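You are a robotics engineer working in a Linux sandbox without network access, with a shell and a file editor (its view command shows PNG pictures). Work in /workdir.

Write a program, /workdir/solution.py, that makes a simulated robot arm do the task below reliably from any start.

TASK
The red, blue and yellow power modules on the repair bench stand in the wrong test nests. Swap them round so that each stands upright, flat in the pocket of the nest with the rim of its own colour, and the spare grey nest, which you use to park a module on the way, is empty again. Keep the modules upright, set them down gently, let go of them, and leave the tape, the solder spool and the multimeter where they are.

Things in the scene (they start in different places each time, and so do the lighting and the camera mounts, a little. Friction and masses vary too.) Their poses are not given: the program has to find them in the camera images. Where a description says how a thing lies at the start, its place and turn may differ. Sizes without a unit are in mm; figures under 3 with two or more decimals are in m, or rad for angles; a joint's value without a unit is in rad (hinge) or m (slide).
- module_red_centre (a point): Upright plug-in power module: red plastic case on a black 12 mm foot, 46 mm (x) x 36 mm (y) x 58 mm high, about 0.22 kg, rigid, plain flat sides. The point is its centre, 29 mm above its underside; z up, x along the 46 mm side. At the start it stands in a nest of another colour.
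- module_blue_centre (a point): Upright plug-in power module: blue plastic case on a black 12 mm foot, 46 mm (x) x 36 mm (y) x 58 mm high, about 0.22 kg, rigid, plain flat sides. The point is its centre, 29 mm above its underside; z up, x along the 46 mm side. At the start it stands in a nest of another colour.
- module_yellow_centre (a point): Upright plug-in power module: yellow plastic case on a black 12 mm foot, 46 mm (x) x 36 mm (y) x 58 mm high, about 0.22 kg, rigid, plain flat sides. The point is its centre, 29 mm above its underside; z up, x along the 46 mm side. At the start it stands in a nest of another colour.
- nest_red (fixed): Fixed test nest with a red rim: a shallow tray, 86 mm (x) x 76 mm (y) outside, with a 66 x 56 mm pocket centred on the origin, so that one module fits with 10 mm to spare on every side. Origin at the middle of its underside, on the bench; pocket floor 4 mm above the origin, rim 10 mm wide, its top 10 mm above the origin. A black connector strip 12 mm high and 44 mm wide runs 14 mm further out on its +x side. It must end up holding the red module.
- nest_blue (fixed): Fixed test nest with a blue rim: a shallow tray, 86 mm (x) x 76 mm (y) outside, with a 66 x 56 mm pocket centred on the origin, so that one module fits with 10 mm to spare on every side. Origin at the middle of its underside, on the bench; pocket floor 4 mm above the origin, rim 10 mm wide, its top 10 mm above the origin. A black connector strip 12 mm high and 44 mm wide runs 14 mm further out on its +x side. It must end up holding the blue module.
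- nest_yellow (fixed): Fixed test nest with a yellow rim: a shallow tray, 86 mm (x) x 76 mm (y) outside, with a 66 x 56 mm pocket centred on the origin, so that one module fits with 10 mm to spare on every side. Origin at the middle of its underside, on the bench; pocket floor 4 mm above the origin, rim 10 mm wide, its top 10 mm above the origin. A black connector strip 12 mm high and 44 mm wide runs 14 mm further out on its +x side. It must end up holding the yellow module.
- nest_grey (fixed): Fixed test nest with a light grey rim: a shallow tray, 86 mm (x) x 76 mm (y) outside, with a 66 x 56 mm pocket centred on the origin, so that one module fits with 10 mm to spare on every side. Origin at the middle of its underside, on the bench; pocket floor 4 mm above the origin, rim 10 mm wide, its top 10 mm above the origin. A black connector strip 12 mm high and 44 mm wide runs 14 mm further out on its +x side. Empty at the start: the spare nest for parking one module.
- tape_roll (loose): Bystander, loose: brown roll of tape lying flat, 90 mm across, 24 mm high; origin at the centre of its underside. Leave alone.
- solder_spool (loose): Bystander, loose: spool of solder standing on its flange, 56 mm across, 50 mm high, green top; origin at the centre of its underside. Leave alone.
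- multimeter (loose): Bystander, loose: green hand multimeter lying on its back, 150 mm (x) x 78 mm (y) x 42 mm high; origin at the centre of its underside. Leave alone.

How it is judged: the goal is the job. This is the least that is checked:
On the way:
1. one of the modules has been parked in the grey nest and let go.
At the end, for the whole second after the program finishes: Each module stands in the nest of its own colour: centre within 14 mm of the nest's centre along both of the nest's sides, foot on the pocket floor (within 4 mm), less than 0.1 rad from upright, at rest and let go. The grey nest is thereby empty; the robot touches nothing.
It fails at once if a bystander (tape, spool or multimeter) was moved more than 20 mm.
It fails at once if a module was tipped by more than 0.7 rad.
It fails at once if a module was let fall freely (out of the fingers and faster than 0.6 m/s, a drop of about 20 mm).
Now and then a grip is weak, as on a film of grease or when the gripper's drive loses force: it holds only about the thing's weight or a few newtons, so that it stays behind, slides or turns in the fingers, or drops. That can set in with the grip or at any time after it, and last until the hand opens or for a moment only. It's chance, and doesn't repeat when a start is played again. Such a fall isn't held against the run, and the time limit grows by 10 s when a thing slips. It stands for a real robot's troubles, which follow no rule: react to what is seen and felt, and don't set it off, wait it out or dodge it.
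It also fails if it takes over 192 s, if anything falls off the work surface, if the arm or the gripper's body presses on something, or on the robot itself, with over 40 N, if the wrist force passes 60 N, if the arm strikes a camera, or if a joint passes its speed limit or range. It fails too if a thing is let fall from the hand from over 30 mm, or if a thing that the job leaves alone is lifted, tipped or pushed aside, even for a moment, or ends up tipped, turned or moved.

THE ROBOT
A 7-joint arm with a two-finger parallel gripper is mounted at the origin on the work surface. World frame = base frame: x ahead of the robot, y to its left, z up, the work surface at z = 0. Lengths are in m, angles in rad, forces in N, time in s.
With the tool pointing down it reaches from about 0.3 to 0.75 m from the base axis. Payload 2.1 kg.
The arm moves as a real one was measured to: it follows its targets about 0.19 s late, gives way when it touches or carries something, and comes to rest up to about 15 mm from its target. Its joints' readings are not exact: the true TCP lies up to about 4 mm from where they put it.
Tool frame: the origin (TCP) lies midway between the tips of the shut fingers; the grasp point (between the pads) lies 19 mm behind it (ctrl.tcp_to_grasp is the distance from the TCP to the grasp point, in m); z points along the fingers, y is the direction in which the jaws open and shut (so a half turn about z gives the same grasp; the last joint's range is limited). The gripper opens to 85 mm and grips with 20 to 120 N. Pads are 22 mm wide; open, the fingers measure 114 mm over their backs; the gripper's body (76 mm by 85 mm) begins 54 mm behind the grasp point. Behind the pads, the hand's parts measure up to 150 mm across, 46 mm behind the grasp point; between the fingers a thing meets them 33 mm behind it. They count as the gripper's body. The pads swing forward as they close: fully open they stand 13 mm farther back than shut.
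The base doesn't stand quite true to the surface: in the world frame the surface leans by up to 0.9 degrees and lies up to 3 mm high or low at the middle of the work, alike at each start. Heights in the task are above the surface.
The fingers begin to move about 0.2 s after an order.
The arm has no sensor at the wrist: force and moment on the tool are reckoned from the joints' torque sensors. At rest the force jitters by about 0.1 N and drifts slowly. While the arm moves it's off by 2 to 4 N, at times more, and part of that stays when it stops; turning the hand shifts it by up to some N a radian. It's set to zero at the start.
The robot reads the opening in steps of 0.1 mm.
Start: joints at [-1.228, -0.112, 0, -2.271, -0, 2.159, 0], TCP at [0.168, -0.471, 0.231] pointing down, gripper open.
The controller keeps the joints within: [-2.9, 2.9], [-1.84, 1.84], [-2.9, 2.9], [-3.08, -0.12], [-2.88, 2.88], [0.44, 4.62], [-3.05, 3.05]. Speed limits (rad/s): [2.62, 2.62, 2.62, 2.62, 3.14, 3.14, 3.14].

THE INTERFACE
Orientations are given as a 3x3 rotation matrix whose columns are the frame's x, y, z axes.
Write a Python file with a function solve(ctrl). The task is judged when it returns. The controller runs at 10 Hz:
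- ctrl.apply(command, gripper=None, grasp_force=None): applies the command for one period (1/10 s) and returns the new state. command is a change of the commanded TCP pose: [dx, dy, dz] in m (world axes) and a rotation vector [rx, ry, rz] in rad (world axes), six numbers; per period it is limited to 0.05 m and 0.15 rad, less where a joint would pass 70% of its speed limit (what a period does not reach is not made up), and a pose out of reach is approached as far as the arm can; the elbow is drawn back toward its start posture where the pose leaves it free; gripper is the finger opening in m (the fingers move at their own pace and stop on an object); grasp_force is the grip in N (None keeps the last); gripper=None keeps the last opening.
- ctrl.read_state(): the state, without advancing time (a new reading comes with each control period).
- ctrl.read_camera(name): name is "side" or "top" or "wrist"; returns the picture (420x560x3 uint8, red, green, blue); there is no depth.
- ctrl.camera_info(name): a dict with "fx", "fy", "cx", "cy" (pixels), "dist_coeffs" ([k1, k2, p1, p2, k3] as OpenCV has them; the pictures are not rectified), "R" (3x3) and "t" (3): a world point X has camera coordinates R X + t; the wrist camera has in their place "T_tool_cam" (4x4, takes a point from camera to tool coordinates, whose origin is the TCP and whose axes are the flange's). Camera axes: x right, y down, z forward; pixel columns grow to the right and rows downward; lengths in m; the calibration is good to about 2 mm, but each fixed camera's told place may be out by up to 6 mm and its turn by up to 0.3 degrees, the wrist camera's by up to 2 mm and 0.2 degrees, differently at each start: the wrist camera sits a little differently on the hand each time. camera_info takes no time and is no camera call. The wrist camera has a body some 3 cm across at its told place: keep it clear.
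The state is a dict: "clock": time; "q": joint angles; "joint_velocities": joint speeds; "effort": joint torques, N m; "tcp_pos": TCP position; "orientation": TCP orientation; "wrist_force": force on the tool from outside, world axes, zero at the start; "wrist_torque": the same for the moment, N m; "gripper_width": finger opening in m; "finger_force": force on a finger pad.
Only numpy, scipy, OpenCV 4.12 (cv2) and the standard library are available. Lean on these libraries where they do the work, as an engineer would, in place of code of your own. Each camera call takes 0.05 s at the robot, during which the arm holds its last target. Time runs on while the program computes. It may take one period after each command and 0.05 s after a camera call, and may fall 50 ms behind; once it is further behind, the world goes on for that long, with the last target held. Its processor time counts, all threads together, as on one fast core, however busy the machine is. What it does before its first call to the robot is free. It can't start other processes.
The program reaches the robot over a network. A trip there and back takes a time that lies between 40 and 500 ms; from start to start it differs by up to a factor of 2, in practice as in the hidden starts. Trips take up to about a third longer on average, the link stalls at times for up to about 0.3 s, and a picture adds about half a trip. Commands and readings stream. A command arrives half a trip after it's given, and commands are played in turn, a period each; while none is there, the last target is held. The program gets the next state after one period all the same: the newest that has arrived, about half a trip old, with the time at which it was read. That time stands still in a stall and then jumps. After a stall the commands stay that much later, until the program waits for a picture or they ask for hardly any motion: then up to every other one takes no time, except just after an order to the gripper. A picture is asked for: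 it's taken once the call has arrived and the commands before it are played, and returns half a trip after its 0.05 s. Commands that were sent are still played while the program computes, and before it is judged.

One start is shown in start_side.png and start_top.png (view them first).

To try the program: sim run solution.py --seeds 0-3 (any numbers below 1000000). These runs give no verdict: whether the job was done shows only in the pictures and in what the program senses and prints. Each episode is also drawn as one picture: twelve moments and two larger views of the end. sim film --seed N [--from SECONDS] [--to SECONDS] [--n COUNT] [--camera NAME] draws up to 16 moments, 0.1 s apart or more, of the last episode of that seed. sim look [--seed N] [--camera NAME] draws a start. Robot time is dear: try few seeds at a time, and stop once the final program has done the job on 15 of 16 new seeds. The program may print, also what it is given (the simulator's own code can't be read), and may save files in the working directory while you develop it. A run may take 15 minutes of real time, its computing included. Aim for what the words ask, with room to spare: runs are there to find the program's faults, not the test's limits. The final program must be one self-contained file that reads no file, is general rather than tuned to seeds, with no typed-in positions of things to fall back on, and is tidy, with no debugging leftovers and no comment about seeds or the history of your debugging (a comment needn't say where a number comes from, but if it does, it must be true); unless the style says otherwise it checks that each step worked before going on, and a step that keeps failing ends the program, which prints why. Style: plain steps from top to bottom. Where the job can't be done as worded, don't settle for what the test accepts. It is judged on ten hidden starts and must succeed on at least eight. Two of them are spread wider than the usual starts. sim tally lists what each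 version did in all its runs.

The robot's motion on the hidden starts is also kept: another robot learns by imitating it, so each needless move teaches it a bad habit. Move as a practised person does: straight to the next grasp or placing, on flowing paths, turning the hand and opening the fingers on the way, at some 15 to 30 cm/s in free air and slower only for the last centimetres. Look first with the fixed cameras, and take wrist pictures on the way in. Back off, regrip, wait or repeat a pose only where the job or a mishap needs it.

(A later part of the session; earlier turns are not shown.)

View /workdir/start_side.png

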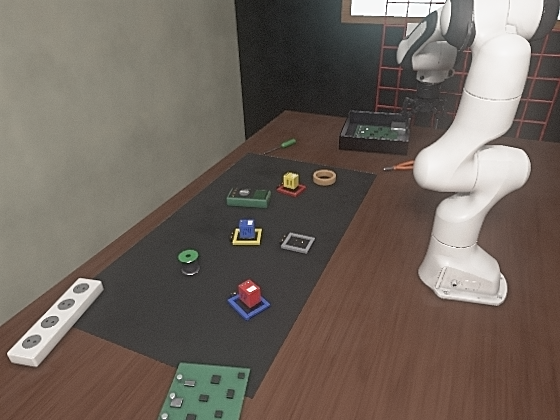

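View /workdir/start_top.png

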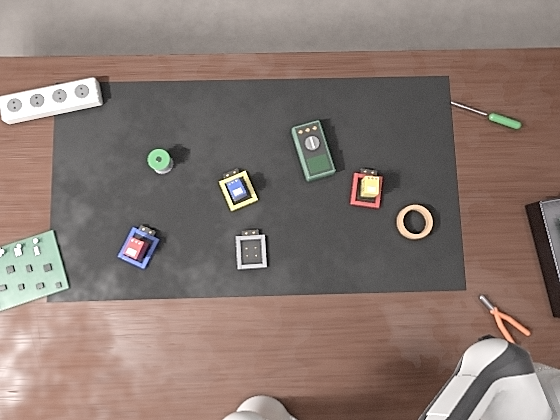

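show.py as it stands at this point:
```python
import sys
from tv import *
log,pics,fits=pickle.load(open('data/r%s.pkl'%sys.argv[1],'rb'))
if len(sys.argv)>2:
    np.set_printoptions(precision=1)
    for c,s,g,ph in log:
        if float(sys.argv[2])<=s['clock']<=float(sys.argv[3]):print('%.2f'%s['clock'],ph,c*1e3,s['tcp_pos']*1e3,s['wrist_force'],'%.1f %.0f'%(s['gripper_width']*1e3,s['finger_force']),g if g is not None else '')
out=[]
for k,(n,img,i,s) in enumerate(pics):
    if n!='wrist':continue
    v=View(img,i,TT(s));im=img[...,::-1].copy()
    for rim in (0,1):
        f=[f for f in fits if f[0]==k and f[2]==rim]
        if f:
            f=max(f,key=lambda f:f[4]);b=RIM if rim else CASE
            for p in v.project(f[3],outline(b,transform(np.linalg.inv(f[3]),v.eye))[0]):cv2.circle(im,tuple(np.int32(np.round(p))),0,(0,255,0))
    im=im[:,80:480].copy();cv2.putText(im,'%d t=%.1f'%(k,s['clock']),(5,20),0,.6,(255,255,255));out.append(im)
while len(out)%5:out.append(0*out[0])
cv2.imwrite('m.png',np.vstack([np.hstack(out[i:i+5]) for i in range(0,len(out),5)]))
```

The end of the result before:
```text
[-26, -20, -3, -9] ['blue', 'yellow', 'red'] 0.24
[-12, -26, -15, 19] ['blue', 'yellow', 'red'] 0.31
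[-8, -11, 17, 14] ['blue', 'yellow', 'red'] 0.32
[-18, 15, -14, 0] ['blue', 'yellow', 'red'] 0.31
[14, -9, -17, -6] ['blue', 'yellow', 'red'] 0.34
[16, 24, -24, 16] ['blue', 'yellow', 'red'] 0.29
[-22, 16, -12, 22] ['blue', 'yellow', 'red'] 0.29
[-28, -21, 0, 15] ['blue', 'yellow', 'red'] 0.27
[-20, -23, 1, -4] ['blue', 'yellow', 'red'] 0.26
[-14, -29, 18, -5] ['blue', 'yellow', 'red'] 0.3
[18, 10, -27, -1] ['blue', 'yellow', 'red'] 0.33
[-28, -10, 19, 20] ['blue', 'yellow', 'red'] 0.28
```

```bash
cd /workdir; cat solution.py tail.py > dev.py; sim run dev.py --seeds 1-2
```

```text
seed 1: ran (45.74 s, 0.53 s of it while the program computed)
  peaks (forces smoothed over 0.04 s; joint_speed as a share of its limit): {'wrist_N': 9.01, 'joint_speed': 0.37}
  printed:
      grasp 3.5+2.1 lag 5 [ -2.1  -0.  -21.7  -0.    0.3  -0. ] F 61
      down 9.4+2.0 held [ -1.1  -0.4 -17.7   0.    1.6   0.2] seat [ 3.1  1.2  2.6 -0.7  2.2  0. ]
    yellow module set in the grey nest
      grasp 14.7+1.8 lag 5 [ -3.9  -0.  -23.2  -0.   -0.2   0. ] F 61
      down 19.6+1.9 held [ -2.6  -0.1 -22.7   0.   -0.2   0. ] seat [-1.   1.6  0.6  0.4  0.7 -0.4]
    red module set in the red nest
      grasp 24.5+1.9 lag 5 [ -4.3  -0.  -24.3  -0.   -0.2   0. ] F 62
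      down 28.8+1.9 held [ -3.6   0.  -22.3  -0.    0.6  -0.2] seat [ 4.1  0.5  2.9  0.3  1.6 -0.3]
    blue module set in the blue nest
      grasp 34.1+1.7 lag 5 [ -0.5  -0.  -21.   -0.    1.6  -0. ] F 61
      down 39.3+2.1 held [ -2.    0.1 -17.   -0.   -0.   -0. ] seat [ 2.9  0.5 -0.3 -0.3  1.  -0.7]
    yellow module set in the yellow nest
      t=42.8 q 0rN97 0bN94 0yN97 0gN100 1yM88 1rN85 2yM77 2gN76 3rM72 3rM72 3rM71 3rM62 3rM60 3rM65 3bN88 4rM66 4rM65 4rM62 4rM60 4rM68 4rM83 4rN100 5bM60 5bM59 5bM67 5bM34 5bM34 5bM31 5yN95 6bM78 6bN96 7yM78 7gN93 8yM76 8yN96
       /workdir/data/r234839.pkl
seed 2: ran (47.69 s, 1.43 s of it while the program computed)
  peaks (forces smoothed over 0.04 s; joint_speed as a share of its limit): {'wrist_N': 7.82, 'joint_speed': 0.42}
  printed:
      grasp 3.9+1.8 lag 6 [ -3.2  -0.  -22.2  -0.   -0.5   0. ] F 60
      down 8.3+2.8 held [ -4.3   1.5 -17.9   0.   -0.6  -1. ] seat [ 2.8 -0.1 -0.1 -0.   0.4 -0.6]
    yellow module set in the grey nest
      grasp 15.0+2.5 lag 6 [ -7.2  -0.  -24.   -0.   -0.1   0. ] F 60
      down 20.1+3.4 held [-13.9   2.  -20.9   0.2   4.2   0.7] seat [ 0.5 -0.8  1.8  0.   1.   0.2]
    red module set in the red nest
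      grasp 27.3+2.1 lag 6 [ -3.7  -0.  -23.1  -0.   -0.5   0. ] F 60
      down 32.0+2.4 held [-9.4 -2.1 -8.7 -0.1 -3.3 -2. ] seat [ 3.1  2.7 14.4 -1.5 -0.1 -0.6]
    blue module: it may not be seated
      grasp 36.7+2.2 lag 6 [  5.9  -0.  -20.3  -0.    1.7  -0. ] F 27
    stopped: the pocket floor isn't felt where it should be
      t=44.2 q 0rN86 0bN95 0yN83 0gN100 1yM87 1rN94 2yM83 2gN100 3rM76 3bN87 4rM62 4rM60 4rM47 4rM55 4rM60 4rM61 4rM47 4rM47 4rM60 4rM56 4rM56 4rM52 4rM65 4rM64 4rM42 4rM44 4rM33 4rM28 4rM29 4rM34 4rN99 5bM82 5yN98 6bM60 6bM42 6bM44 6bM31 6bM62 6bM53 6bM48 6bM31 6bM53 6bM42 6bM37 6bM30 6bM43 6bM56 6bM47 6bM31 6bM27 6bM24 6bM37 6bM32 6bN91 7bM60 7bM56 7bM48 7bM33 7bM32 7bM33 8bM67 8bM51 8bM40 8bM31 8bM65 8bM69 8bM38 8bM27 8bM50 8bM54 8bM32 8bM20 8bM70 8bM70 8bM67 8bM26 8bM34 8bM38 8bM36 8bM41 8bN98
       /workdir/data/r564506.pkl
seed 1 drawn, picture: /workdir/pics/film_5_1.png
seed 2 drawn, picture: /workdir/pics/film_5_2.png
2 run
```

```bash
cd /workdir; python3 show.py 234839 14 24; cp m.png m1.png; python3 show.py 564506 27 45
```

View /workdir/m.png

View /workdir/m1.png

```text
14.09 travel [561.5 130.5  90.2] [534.6 150.9 113.7] [1.9 5.7 0.4] 68.0 0 
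14.18 travel [561.5 130.5  90. ] [544.7 137.8 110.4] [2.5 4.7 0.7] 68.0 0 
14.94 grasp [565.  129.7  85. ] [556.  125.4  89.4] [ 1.2  5.6 -0. ] 68.0 0 
15.01 grasp [571.8 128.1  75. ] [556.1 125.4  89.5] [ 1.3  5.2 -0.1] 68.0 0 
15.11 grasp [575.1 127.3  60. ] [556.1 125.4  89.5] [ 1.3  5.2 -0.1] 68.0 0 
15.24 grasp [574.9 127.3  45.9] [556.1 125.4  89.4] [ 1.3  5.4 -0.1] 68.0 0 
15.32 grasp [575.3 127.2  36. ] [556.5 125.4  88.7] [1.1 5.2 0.1] 68.0 0 
15.44 grasp [576.8 126.8  29. ] [559.3 124.6  84.3] [2.2 5.1 1.8] 68.0 0 
15.53 grasp [578.4 126.4  24.2] [562.4 123.5  76.9] [1.7 4.8 0.8] 68.0 0 
15.62 grasp [579.4 126.3  24.2] [564.7 122.2  63.5] [0.8 4.1 0.1] 68.0 0 
15.74 grasp [579.5 126.7  21.2] [565.4 121.3  46. ] [ 0.6  5.5 -0.1] 68.0 0 
15.84 grasp [579.5 126.7  21.2] [565.9 121.1  34.2] [ 0.6  4.5 -1.1] 68.0 0 0.0
15.93 grasp [579.5 126.7  21.2] [567.1 121.2  27.3] [ 0.1  5.  -0. ] 68.0 0 
16.01 grasp [579.5 126.7  21.2] [568.5 121.3  24.2] [-0.   4.   0.5] 68.0 0 
16.06 grasp [579.5 126.7  21.2] [569.5 121.3  23.3] [-0.3  3.6  0.7] 68.0 0 
16.20 grasp [579.5 126.7  21.2] [571.6 121.7  22.4] [-0.2  3.5  0.9] 68.0 0 
16.27 grasp [579.5 126.7  21.2] [572.  121.9  22.3] [-0.3  3.9  0.7] 65.6 0 
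16.36 grasp [579.5 126.7  21.2] [572.3 122.2  22.3] [-0.1  3.6  0.7] 52.5 0 
16.53 grasp [579.5 126.7  21.2] [573.4 122.6  23.2] [ 0.3  4.2 -1.3] 35.4 61 
16.62 travel [579.5 126.7  25. ] [573.4 122.6  22.7] [-0.2  4.   2.8] 35.4 61 
16.73 travel [579.5 126.7  35.8] [573.5 122.6  22.7] [-0.8  3.8  3. ] 35.4 61 
16.84 travel [579.5 126.7  52.1] [573.5 122.6  22.7] [-1.1  3.8  3.2] 35.4 61 
16.93 travel [579.5 126.7  71.2] [573.5 122.6  22.7] [-1.4  3.8  3.3] 35.4 61 
17.04 travel [579.  125.8  90.3] [573.6 122.6  22.8] [-0.9  3.8  0.4] 35.4 61 
17.11 travel [575.8 120.4 106.5] [573.9 122.8  23. ] [-0.5  4.1 -1.8] 35.4 61 
17.21 travel [568.6 107.9 117.3] [576.  123.6  25.3] [-0.1  5.7 -3.3] 35.4 61 
17.29 travel [557.3  88.5 121. ] [578.1 124.4  31.6] [ 0.8  3.8 -3.8] 35.4 61 
17.42 travel [543.6  65.  121. ] [581.  125.3  50.3] [ 2.2  4.7 -4. ] 35.4 61 
17.52 travel [529.5  40.8 121. ] [582.3 125.   70.4] [ 2.3  4.1 -3.4] 35.4 61 
17.58 travel [515.4  16.6 121. ] [582.4 123.1  84. ] [ 2.8  6.1 -2.7] 35.4 61 
17.73 travel [501.3  -7.6 121. ] [579.2 110.4 106.4] [ 3.4  8.4 -1.3] 35.4 61 
17.83 travel [487.2 -31.7 121. ] [569.6  90.2 112.9] [ 3.4  7.9 -0.2] 35.4 61 
17.93 travel [473.1 -55.9 121. ] [556.2  67.1 112.9] [ 1.9  5.7 -2.2] 35.4 61 
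18.01 travel [459.  -80.1 121. ] [543.   44.3 111.5] [ 1.9  5.9 -2.6] 35.4 61 
18.14 travel [ 444.9 -104.3  121. ] [524.   12.1 110. ] [ 3.3  3.8 -1.9] 35.4 61 
18.23 travel [ 430.8 -128.5  121. ] [511.8  -7.  109.7] [ 2.2  4.9 -2.1] 35.4 61 
18.30 travel [ 416.7 -152.7  120.6] [502.6 -21.3 109.7] [ 3.1  5.6 -2.6] 35.4 61 
18.43 travel [ 403.3 -175.7  118.2] [483.4 -52.1 110.1] [ 1.   6.2 -3.4] 35.4 61 
18.50 travel [ 392.8 -193.7  114.2] [473.6 -68.3 110.4] [ 1.3  6.7 -2.4] 35.4 61 
18.62 travel [ 386.4 -204.5  109.2] [454.8 -99.4 111.1] [ 1.9  6.  -2.9] 35.4 61 
18.72 travel [ 384.  -208.7  104.1] [ 441.  -122.   111.5] [ 2.2  4.6 -3.7] 35.4 61 
18.84 travel [ 383.8 -209.1   99.7] [ 422.3 -152.   111.6] [ 1.4  5.2 -1.6] 35.4 61 
18.93 travel [ 383.8 -209.1   96.8] [ 410.3 -170.7  110.9] [ 1.   5.4 -1. ] 35.4 61 
19.04 travel [ 383.8 -209.1   96. ] [ 395.8 -192.4  108. ] [ 1.5  4.7 -3. ] 35.4 61 
19.77 set_down [ 385.2 -209.    91. ] [ 380.7 -206.2   93.3] [ 0.9  4.8 -2.3] 35.4 61 
19.86 set_down [ 388.1 -209.    81. ] [ 380.7 -206.4   93.3] [ 0.9  4.6 -2.4] 35.4 61 
19.93 set_down [ 389.5 -208.8   70. ] [ 380.6 -206.5   93.3] [ 0.9  4.6 -2.2] 35.4 61 
20.03 set_down [ 389.5 -208.7   60.4] [ 380.6 -206.6   93.3] [ 0.9  4.6 -2.3] 35.4 61 
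20.18 set_down [ 389.7 -208.6   52.8] [ 381.3 -206.9   92.5] [ 0.7  5.2 -1.9] 35.4 61 
20.25 set_down [ 390.2 -208.5   46.7] [ 381.9 -207.1   90.7] [ 0.2  5.1 -2.1] 35.4 61 
20.32 set_down [ 390.9 -208.2   41.8] [ 382.9 -207.4   87.2] [ 0.7  5.7 -2.5] 35.4 61 
20.48 set_down [ 391.6 -207.9   37.8] [ 384.7 -207.    74.4] [ 1.9  5.2 -2.1] 35.4 61 
20.57 set_down [ 391.4 -207.8   34.7] [ 384.9 -206.6   63.8] [ 1.6  5.  -1.4] 35.4 61 
20.68 set_down [ 391.4 -207.9   32.2] [ 384.5 -206.2   54. ] [ 1.2  4.3 -0.6] 35.4 61 
20.77 set_down [ 391.7 -208.1   30.2] [ 384.  -205.9   46. ] [-0.1  5.2 -1. ] 35.4 61 
20.86 set_down [ 392.3 -208.2   28.6] [ 383.9 -205.5   40.9] [ 0.4  5.3 -2.7] 35.4 61 
20.89 set_down [ 392.9 -208.3   27.3] [ 383.9 -205.4   39.3] [ 0.6  4.9 -2.8] 35.4 61 
21.04 set_down [ 393.3 -208.4   26.3] [ 384.  -204.8   33.7] [ 0.7  5.6 -1.8] 35.4 61 
21.17 set_down [ 393.6 -208.7   25.3] [ 384.  -204.7   30.6] [ 1.9  4.9 -2.4] 35.4 61 
21.27 set_down [ 393.8 -209.    24.3] [ 383.9 -204.8   28.5] [ 1.6  5.9 -2.4] 35.4 61 
21.37 set_down [ 394.2 -209.2   23.3] [ 384.3 -204.8   27.6] [0.6 6.1 0.3] 35.4 61 
21.47 set_down [ 394.5 -209.3   22.3] [ 385.1 -205.    27.7] [-0.   6.2  1.4] 35.4 61 
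21.53 release [ 394.5 -209.3   22.3] [ 385.4 -205.2   27.7] [0.1 6.6 2.1] 35.4 61 0.068
21.67 release [ 394.5 -209.3   22.3] [ 386.  -205.4   27.7] [-0.3  6.4  2.6] 35.4 61 
21.77 release [ 394.5 -209.3   22.3] [ 386.4 -205.6   27.7] [0.1 6.7 3.2] 35.4 61 
21.83 release [ 394.5 -209.3   22.3] [ 386.7 -205.7   27.7] [-0.2  7.2  4.1] 35.4 61 
21.98 release [ 394.5 -209.3   22.3] [ 387.3 -206.    27.7] [-1.2  6.8  3.7] 35.4 61 
22.07 release [ 394.5 -209.3   22.3] [ 387.7 -206.2   27.2] [0.9 6.4 0.8] 43.6 0 
22.16 travel [ 394.5 -209.3   26.2] [ 388.1 -206.2   25.9] [0.7 6.3 0.7] 57.2 0 0.068
22.27 travel [ 394.5 -209.3   37.1] [ 388.3 -206.    24.4] [1.1 5.7 1. ] 67.9 0 
22.35 travel [ 394.5 -209.3   53.3] [ 388.4 -206.    23.8] [0.9 6.  1.1] 68.0 0 
22.43 travel [ 394.5 -209.3   72.1] [ 388.6 -206.    23.6] [0.8 6.1 0.9] 68.0 0 
22.57 travel [ 395.4 -208.3   90.3] [ 389.1 -206.2   23.8] [0.4 6.6 1.3] 68.0 0 
22.68 travel [ 400.2 -203.2  104.9] [ 390.7 -207.1   24.8] [0.  7.1 0.3] 68.0 0 
22.77 travel [ 410.6 -192.   113.4] [ 393.2 -208.1   28.6] [ 1.6  6.4 -0.9] 68.0 0 
22.79 travel [ 426.4 -175.1  115. ] [ 393.8 -208.3   30.4] [ 1.4  6.5 -0.9] 68.0 0 
22.98 travel [ 445.1 -155.1  115. ] [ 398.4 -208.8   55.6] [ 0.1  6.1 -1.2] 68.0 0 
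23.06 travel [ 464.2 -134.6  115. ] [ 400.9 -208.3   71.6] [-0.2  7.4  0.2] 68.0 0 
23.18 travel [ 483.3 -114.1  114.9] [ 405.9 -204.1   92.9] [ 0.7  5.6 -0.2] 68.0 0 
23.25 travel [502.1 -94.  113.3] [ 411.1 -197.9  103.4] [0.7 4.1 0.4] 68.0 0 
23.38 travel [518.2 -76.8 109.9] [ 425.  -180.2  113.1] [0.4 3.5 0.2] 68.0 0 
23.47 travel [528.9 -65.3 105.1] [ 438.5 -161.4  116.2] [0.5 5.8 0.9] 68.0 0 
23.56 travel [534.  -59.8  99.9] [ 453.9 -140.4  117.9] [ 0.7  5.8 -0.5] 68.0 0 
23.63 travel [535.1 -58.7  95.2] [ 467.2 -123.4  118.5] [1.3 5.2 0.8] 68.0 0 
23.76 travel [535.1 -58.7  91.7] [489.5 -96.9 117.9] [2.1 4.6 0. ] 68.0 0 
23.87 travel [535.1 -58.7  90.1] [506.8 -77.4 115. ] [ 1.1  5.2 -0. ] 68.0 0 
23.97 travel [535.1 -58.7  90. ] [518.9 -64.3 110. ] [2.2 6.4 0.2] 68.0 0 
27.37 grasp [567.6 223.5  85. ] [560.9 223.   88.5] [-1.3  0.1 -0.1] 68.0 0 
27.47 grasp [571.3 222.   75. ] [560.9 223.3  88.6] [-1.  -0.7  0. ] 68.0 0 
27.51 grasp [573.2 221.2  60. ] [560.9 223.3  88.6] [-1.2 -0.6  0.1] 68.0 0 
27.61 grasp [573.1 221.   45. ] [560.9 223.3  88.6] [-1.  -0.7  0.1] 68.0 0 
27.75 grasp [573.1 220.9  33.9] [561.  223.2  88.6] [-0.9 -0.5  0.1] 68.0 0 
27.86 grasp [573.4 220.8  26.1] [560.9 222.9  87.9] [-0.8 -0.7  0.4] 68.0 0 
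27.96 grasp [574.3 220.6  20.6] [560.7 222.4  85.6] [-0.2  0.4  0.8] 68.0 0 
28.06 grasp [575.9 220.3  20.6] [560.9 221.6  79.9] [0.5 1.2 0. ] 68.0 0 
28.12 grasp [577.5 220.1  20.6] [561.6 221.   74.3] [0.9 0.9 1.1] 68.0 0 
28.22 grasp [578.5 220.   20.6] [562.4 219.8  60.9] [-0.5  0.3  1.5] 68.0 0 
28.35 grasp [578.7 220.4  16.8] [562.3 218.3  41.1] [0.4 0.6 0.6] 68.0 0 
28.46 grasp [579.1 221.2  16.2] [562.5 217.6  28.4] [ 1.4 -0.2 -0.4] 68.0 0 
28.56 grasp [579.1 221.2  16.2] [563.5 217.5  21.3] [ 1.3 -0.5  0.1] 68.0 0 0.0
28.66 grasp [579.1 221.2  16.2] [565.4 217.5  18.9] [ 0.8 -0.7  0.3] 68.0 0 
28.73 grasp [579.1 221.2  16.2] [567.3 217.6  19.1] [ 1.1 -0.9  0.1] 68.0 0 
28.86 grasp [579.1 221.2  16.2] [570.5 217.7  20.5] [1.4 0.1 1.5] 68.0 0 
28.96 grasp [579.1 221.2  16.2] [571.3 217.7  20.1] [0.6 0.3 1.1] 68.0 0 
29.06 grasp [579.1 221.2  16.2] [571.3 217.9  18.8] [0.7 0.1 0.7] 68.0 0 
29.16 grasp [579.1 221.2  16.2] [571.2 218.1  17.7] [ 1.1 -0.6  0.8] 61.0 0 
29.26 grasp [579.1 221.2  16.2] [571.4 218.1  17.2] [ 0.4 -0.7  1. ] 46.2 0 
29.33 grasp [579.1 221.2  16.2] [571.9 218.3  17.4] [-4.6 -2.8 14.1] 35.5 60 
29.46 travel [579.1 221.2  20. ] [573.  218.2  17.6] [-2.  -0.3  2.9] 35.5 61 
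29.56 travel [579.1 221.2  30.7] [573.1 218.3  17.6] [-0.7  0.1  2.7] 35.5 60 
29.62 travel [579.1 221.2  46.9] [573.1 218.3  17.6] [-0.9 -0.1  2.8] 35.5 60 
29.71 travel [579.1 221.2  66.2] [573.1 218.3  17.6] [-1.1 -0.1  3.2] 35.5 60 
29.79 travel [579.4 220.8  85.9] [573.1 218.3  17.6] [-1.3 -0.1  3.4] 35.5 60 
29.97 travel [582.1 216.7 103. ] [573.2 218.4  17.7] [-1.8 -0.4  2.7] 35.5 60 
30.02 travel [589.2 206.2 115.3] [573.4 218.4  17.8] [-1.6 -0.6  0.1] 35.5 60 
30.12 travel [600.9 188.8 120.8] [574.8 218.3  18.7] [-0.5 -0.4 -2.2] 35.5 60 
30.24 travel [615.8 166.7 121. ] [578.2 218.5  25.8] [-0.4  0.8 -3.5] 35.5 60 
30.35 travel [631.5 143.4 121. ] [580.9 218.8  41.1] [ 0.5  1.  -3.2] 35.5 60 
30.45 travel [647.1 120.3 120.2] [583.3 218.7  61. ] [-0.7  0.4 -3.7] 35.5 60 
30.54 travel [661.4  98.9 117.5] [585.8 216.7  80.7] [-0.6  1.5 -4. ] 35.5 60 
30.62 travel [672.1  83.  113.2] [588.7 212.1  95.1] [-2.   1.5 -1.8] 35.5 60 
30.63 travel [678.1  74.2 108. ] [589.6 210.6  97.9] [-1.   1.2 -1.8] 35.5 60 
30.63 travel [680.   71.3 103. ] [589.6 210.6  97.9] [-1.   1.2 -1.8] 35.5 60 
30.93 travel [680.2  71.1  98.9] [618.6 152.4 119.2] [-1.  -0.1 -1.7] 35.5 60 
31.03 travel [680.2  71.1  96.5] [631.5 126.7 119.3] [ 0.8  0.  -2.7] 35.5 60 
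31.13 travel [680.2  71.1  96. ] [640.1 110.5 117.4] [-0.2 -1.8 -2.8] 35.5 60 
32.39 set_down [682.8  72.9  91. ] [674.5  65.7  90.2] [-0.6  1.  -3.1] 35.5 60 
32.49 set_down [688.5  76.8  81. ] [674.5  65.7  90.2] [-0.7  1.  -3. ] 35.5 60 
32.67 set_down [693.7  80.3  70. ] [674.5  65.7  90.2] [-0.7  1.  -3. ] 35.5 60 
32.75 set_down [694.8  81.1  59. ] [674.5  65.7  90.2] [-0.7  1.  -2.9] 35.5 60 
32.88 set_down [694.7  81.1  48.1] [674.5  65.7  90.2] [-0.9  0.8 -2.7] 35.5 60 
32.98 set_down [695.   81.3  39.4] [675.3  66.6  89.2] [-1.6  0.4 -1.9] 35.5 60 
33.07 set_down [696.   81.8  32.5] [676.3  69.1  85.6] [-0.6  0.2 -0.3] 35.5 60 
33.17 set_down [698.   82.4  26.9] [679.2  73.1  78.2] [-1.7  0.7 -2. ] 35.5 60 
33.27 set_down [699.6  82.2  22.4] [683.1  75.8  67.5] [-0.1 -0.7 -1.2] 35.5 60 
33.31 set_down [699.9  81.6  22.4] [684.1  76.3  62.3] [ 0.3  0.2 -1.4] 35.5 60 
33.41 set_down [699.8  81.1  22.4] [684.3  76.4  49.4] [-0.1  0.5 -4. ] 35.5 60 
33.47 set_down [699.8  80.9  22.4] [683.7  76.1  42.5] [ 0.1  0.6 -3.1] 35.5 60 
33.57 set_down [700.5  81.1  22.4] [683.4  75.9  33.3] [-1.   0.9 -2.2] 35.5 60 
33.73 set_down [701.7  81.4  22.4] [685.3  76.6  24.1] [-0.3 -0.9 -1.4] 35.5 60 
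33.82 set_down [702.1  81.2  18.9] [686.9  77.1  20.6] [ 0.3  0.4 -1.9] 35.5 60 
33.96 set_down [702.   80.8  16. ] [689.7  77.2  19.8] [ 0.2 -1.  -2.5] 35.5 60 
34.08 set_down [700.8  80.3  13.7] [690.5  76.7  19.5] [ 0.7 -0.7 -2.6] 35.5 60 
34.17 set_down [699.9  80.2  11.9] [691.   76.6  19.5] [ 0.3 -0.8 -3.2] 35.5 60 
34.27 set_down [699.4  80.2  10.4] [691.6  76.6  19.4] [ 0.2 -0.9 -2.8] 35.5 60 
34.32 set_down [699.1  80.2   9.3] [692.   76.7  19.4] [ 0.6 -0.8 -2. ] 35.5 60 
34.42 set_down [699.   80.1   8.3] [692.9  77.   19.2] [-0.2 -0.3 -0.4] 35.5 60 
34.57 release [699.   80.1   8.3] [693.6  77.1  19.1] [-0.5 -0.5  1.4] 35.5 60 0.068
34.62 release [699.   80.1   8.3] [693.5  77.1  19.1] [-0.8 -0.4  2. ] 35.5 60 
34.71 release [699.   80.1   8.3] [693.5  77.1  19.1] [-1.  -0.5  2.6] 35.5 60 
34.83 release [699.   80.1   8.3] [693.5  77.   19. ] [-1.3 -0.6  3.4] 35.5 60 
34.95 release [699.   80.1   8.3] [693.5  77.1  19. ] [-1.3 -0.7  4. ] 35.5 60 
35.05 release [699.   80.1   8.3] [693.5  77.   19. ] [-1.5 -0.8  4.2] 35.5 60 
35.18 release [699.   80.1   8.3] [693.4  77.   18.2] [ 0.5 -0.3 -0.2] 41.3 0 
35.22 travel [699.   80.1  12. ] [693.3  77.   17. ] [ 1.  -0.4  0.2] 46.2 0 0.068
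35.32 travel [699.   80.1  22.7] [692.6  76.9  12.6] [ 2.2  0.2 -0.2] 60.9 0 
35.45 travel [699.   80.1  38.9] [691.9  76.8   8.6] [ 0.8 -1.  -0.5] 68.0 0 
35.58 travel [699.   80.1  58.3] [691.8  76.9   7.8] [ 0.9 -0.8 -0.4] 68.0 0 
35.65 travel [698.8  80.1  78.1] [692.   76.9   7.8] [ 1.2 -0.8 -0.2] 68.0 0 
35.75 travel [693.5  79.8  95.6] [692.   77.    7.9] [ 1.2 -0.6 -0.4] 68.0 0 
35.88 travel [685.4  79.4 108.4] [693.1  77.2   8.8] [ 1.  -0.6 -1.4] 68.0 0 
35.95 travel [683.1  79.3 114.6] [695.2  77.5  11. ] [ 1.2 -1.  -2.4] 68.0 0 
36.04 travel [683.1  79.3 115. ] [698.8  77.9  17.7] [ 0.1  1.  -2.3] 68.0 0 
37.08 grasp [679.6  79.3 110. ] [685.1  80.3 110.2] [1.4 0.2 0.4] 68.0 0 
37.19 grasp [674.7  79.4 100. ] [685.1  80.3 110.1] [1.6 0.3 0.7] 68.0 0 
37.31 grasp [672.4  79.5  85. ] [685.1  80.3 110.2] [1.6 0.6 0.6] 68.0 0 
37.41 grasp [673.2  79.6  70. ] [685.1  80.3 110.2] [1.5 0.6 0.6] 68.0 0 
37.45 grasp [673.6  79.6  55. ] [685.1  80.3 110.2] [1.6 0.8 0.8] 68.0 0 
37.55 grasp [673.4  79.6  43.9] [684.9  80.2 109.1] [1.1 0.7 1.8] 68.0 0 
37.59 grasp [672.3  79.7  36.1] [684.4  80.2 107.8] [ 1.8 -0.4  2.5] 68.0 0 
37.73 grasp [670.3  79.8  30.7] [680.   79.7  97.9] [1.7 0.4 1.1] 68.0 0 
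37.83 grasp [670.1  80.1  26.9] [675.1  79.3  87.7] [ 1.  -0.5  1.5] 68.0 0 
37.99 grasp [671.7  80.4  26.3] [670.9  78.9  68.6] [-1.3  0.4 -0.1] 68.0 0 
38.06 grasp [671.7  80.4  26.3] [670.   78.8  60.8] [ 1.8  0.5 -1.3] 68.0 0 0.0
38.16 grasp [671.7  80.4  26.3] [669.7  78.7  52.1] [ 0.  -0.2 -0.2] 68.0 0 
38.27 grasp [671.7  80.4  26.3] [669.8  78.6  43.6] [ 0.1 -0.7  0.4] 68.0 0 
38.41 grasp [671.7  80.4  26.3] [668.7  78.5  34.6] [-0.6 -0.5  0.6] 68.0 0 
38.49 grasp [671.7  80.4  26.3] [667.9  78.5  30.1] [-0.2 -0.8  0. ] 68.0 0 
38.59 grasp [671.7  80.4  26.3] [667.6  78.8  26.8] [0.2 0.3 0.3] 68.0 0 
38.68 grasp [671.7  80.4  26.3] [667.5  79.   25.8] [-0.1  0.7  0.4] 68.0 0 
38.81 grasp [671.7  80.4  26.3] [668.   79.3  25.9] [0.9 2.  1.5] 51.2 0 
38.91 grasp [671.7  80.4  26.3] [668.5  80.1  26. ] [-5.4 -0.3 24.8] 36.3 27 
38.98 travel [671.7  80.4  30.3] [669.2  80.1  27.3] [ 0.6  1.3 -2. ] 35.5 59 
39.07 travel [671.7  80.4  41.4] [668.8  80.1  26.6] [0.5 1.8 2.2] 35.5 60 
39.15 travel [671.7  80.4  57.1] [668.8  80.1  26.6] [0.3 1.5 1.3] 35.5 60 
39.27 travel [671.8  80.4  73.7] [668.8  80.1  26.6] [0.2 1.3 0.9] 35.5 60 
39.41 travel [675.2  78.9  87.4] [668.8  80.1  26.6] [0.2 1.1 0.9] 35.5 60 
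39.51 travel [678.8  77.3  95. ] [668.8  80.1  26.6] [0.3 1.1 0.8] 35.5 60 
39.54 travel [679.   77.3  96. ] [668.9  80.1  26.6] [ 0.1  1.  -0.6] 35.5 60 
40.88 set_down [675.2  77.2  91. ] [678.3  80.5  89.3] [ 0.9 -0.7 -3.1] 35.5 59 
40.98 set_down [668.2  77.3  81.6] [678.3  80.5  89.3] [ 0.9 -0.7 -3.3] 35.5 59 
41.05 set_down [664.7  77.3  74.1] [678.3  80.5  89.3] [ 1.  -0.6 -3.2] 35.5 59 
41.15 set_down [664.8  77.4  68. ] [678.3  80.5  89.3] [ 1.  -0.7 -3.3] 35.5 59 
41.23 set_down [664.9  77.4  63.2] [678.3  80.5  89.3] [ 0.9 -0.6 -3.2] 35.5 59 
41.33 set_down [664.5  77.5  63.2] [678.   80.5  88.9] [ 1.2 -0.7 -2.6] 35.5 59 
41.42 set_down [662.9  77.5  63.2] [674.7  80.1  85.8] [ 1.6 -0.9 -2. ] 35.5 59 
41.53 set_down [661.4  77.7  63.2] [668.5  79.3  78.4] [ 1.8 -0.8 -2.7] 35.5 59 
41.64 set_down [661.6  78.1  63.2] [663.4  78.6  70.1] [-0.3  0.1 -2.8] 35.5 59 
41.74 set_down [663.3  78.7  59.4] [661.   78.3  63.7] [-1.2  0.2 -1.9] 35.5 59 
41.85 set_down [665.3  79.2  56.3] [660.   78.1  59.1] [-0.6 -0.1 -3. ] 35.5 59 
41.98 set_down [666.6  79.5  53.8] [659.6  78.   57.5] [-1.1  0.4 -2.5] 35.5 59 
42.04 set_down [667.   79.8  51.8] [659.6  78.   57.3] [-0.9  0.6 -2.2] 35.5 59 
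42.12 set_down [666.9  80.1  50.2] [659.6  78.   57.1] [-1.1  0.6 -2. ] 35.5 59 
42.23 set_down [666.9  80.4  49. ] [659.5  78.   56.9] [-1.   0.3 -1.9] 35.5 59 
42.33 set_down [667.5  80.8  48. ] [659.6  78.   56.4] [-1.2  0.3 -1.1] 35.5 59 
42.45 set_down [668.4  81.2  47. ] [659.7  78.   54.1] [ 0.8  0.4 -0.8] 35.5 59 
42.55 set_down [669.5  81.6  46. ] [659.5  78.   51.3] [ 0.   0.1 -0.5] 35.5 59 
42.67 set_down [670.4  82.   45. ] [659.4  77.9  48.2] [ 0.5 -0.3 -0.3] 35.5 59 
42.77 set_down [671.1  82.4  44. ] [659.3  77.9  46.1] [-0.1 -0.2 -1.2] 35.5 59 
42.85 set_down [671.6  82.7  43. ] [659.3  77.9  44.9] [-0.5 -0.4 -1.1] 35.5 59 
42.97 set_down [672.1  83.1  42. ] [659.2  78.   43.8] [-1.  -0.7 -1.1] 35.5 59 
43.07 set_down [672.7  83.4  41. ] [659.2  78.3  43. ] [-1.1 -0.9 -1.2] 35.5 59 
43.17 set_down [673.5  83.7  40. ] [659.3  78.6  42.2] [-1.1 -0.7 -1.4] 35.5 59 
43.23 set_down [674.3  83.8  39. ] [659.6  78.9  41.6] [-0.8 -1.  -2. ] 35.5 59 
43.33 set_down [674.9  84.   38. ] [660.1  79.2  40.8] [-1.1 -1.  -2.1] 35.5 59 
43.48 set_down [675.3  84.1  37. ] [660.9  79.7  39.3] [-0.2  0.  -1.1] 35.5 59 
43.56 set_down [675.4  84.1  36. ] [661.4  80.   38.4] [-0.1 -0.1 -1.2] 35.5 59 
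43.66 set_down [675.6  84.1  35. ] [662.   80.3  37.4] [-0.2  0.1 -1.2] 35.5 59 
43.77 set_down [675.7  84.1  34. ] [662.8  80.6  36.3] [ 0.1  0.2 -0.3] 35.5 59 
43.80 set_down [675.8  84.   33. ] [663.   80.6  36.1] [ 0.2  0.  -0.5] 35.5 59 
43.80 set_down [676.   84.1  32. ] [663.   80.6  36.1] [ 0.2  0.  -0.5] 35.5 59 
44.08 set_down [676.2  84.1  31. ] [664.5  80.8  34. ] [ 0.5 -0.3 -1.8] 35.5 59 
44.17 set_down [675.9  84.   30. ] [664.8  80.9  33.1] [ 0.4 -0.2 -2.2] 35.5 59
```

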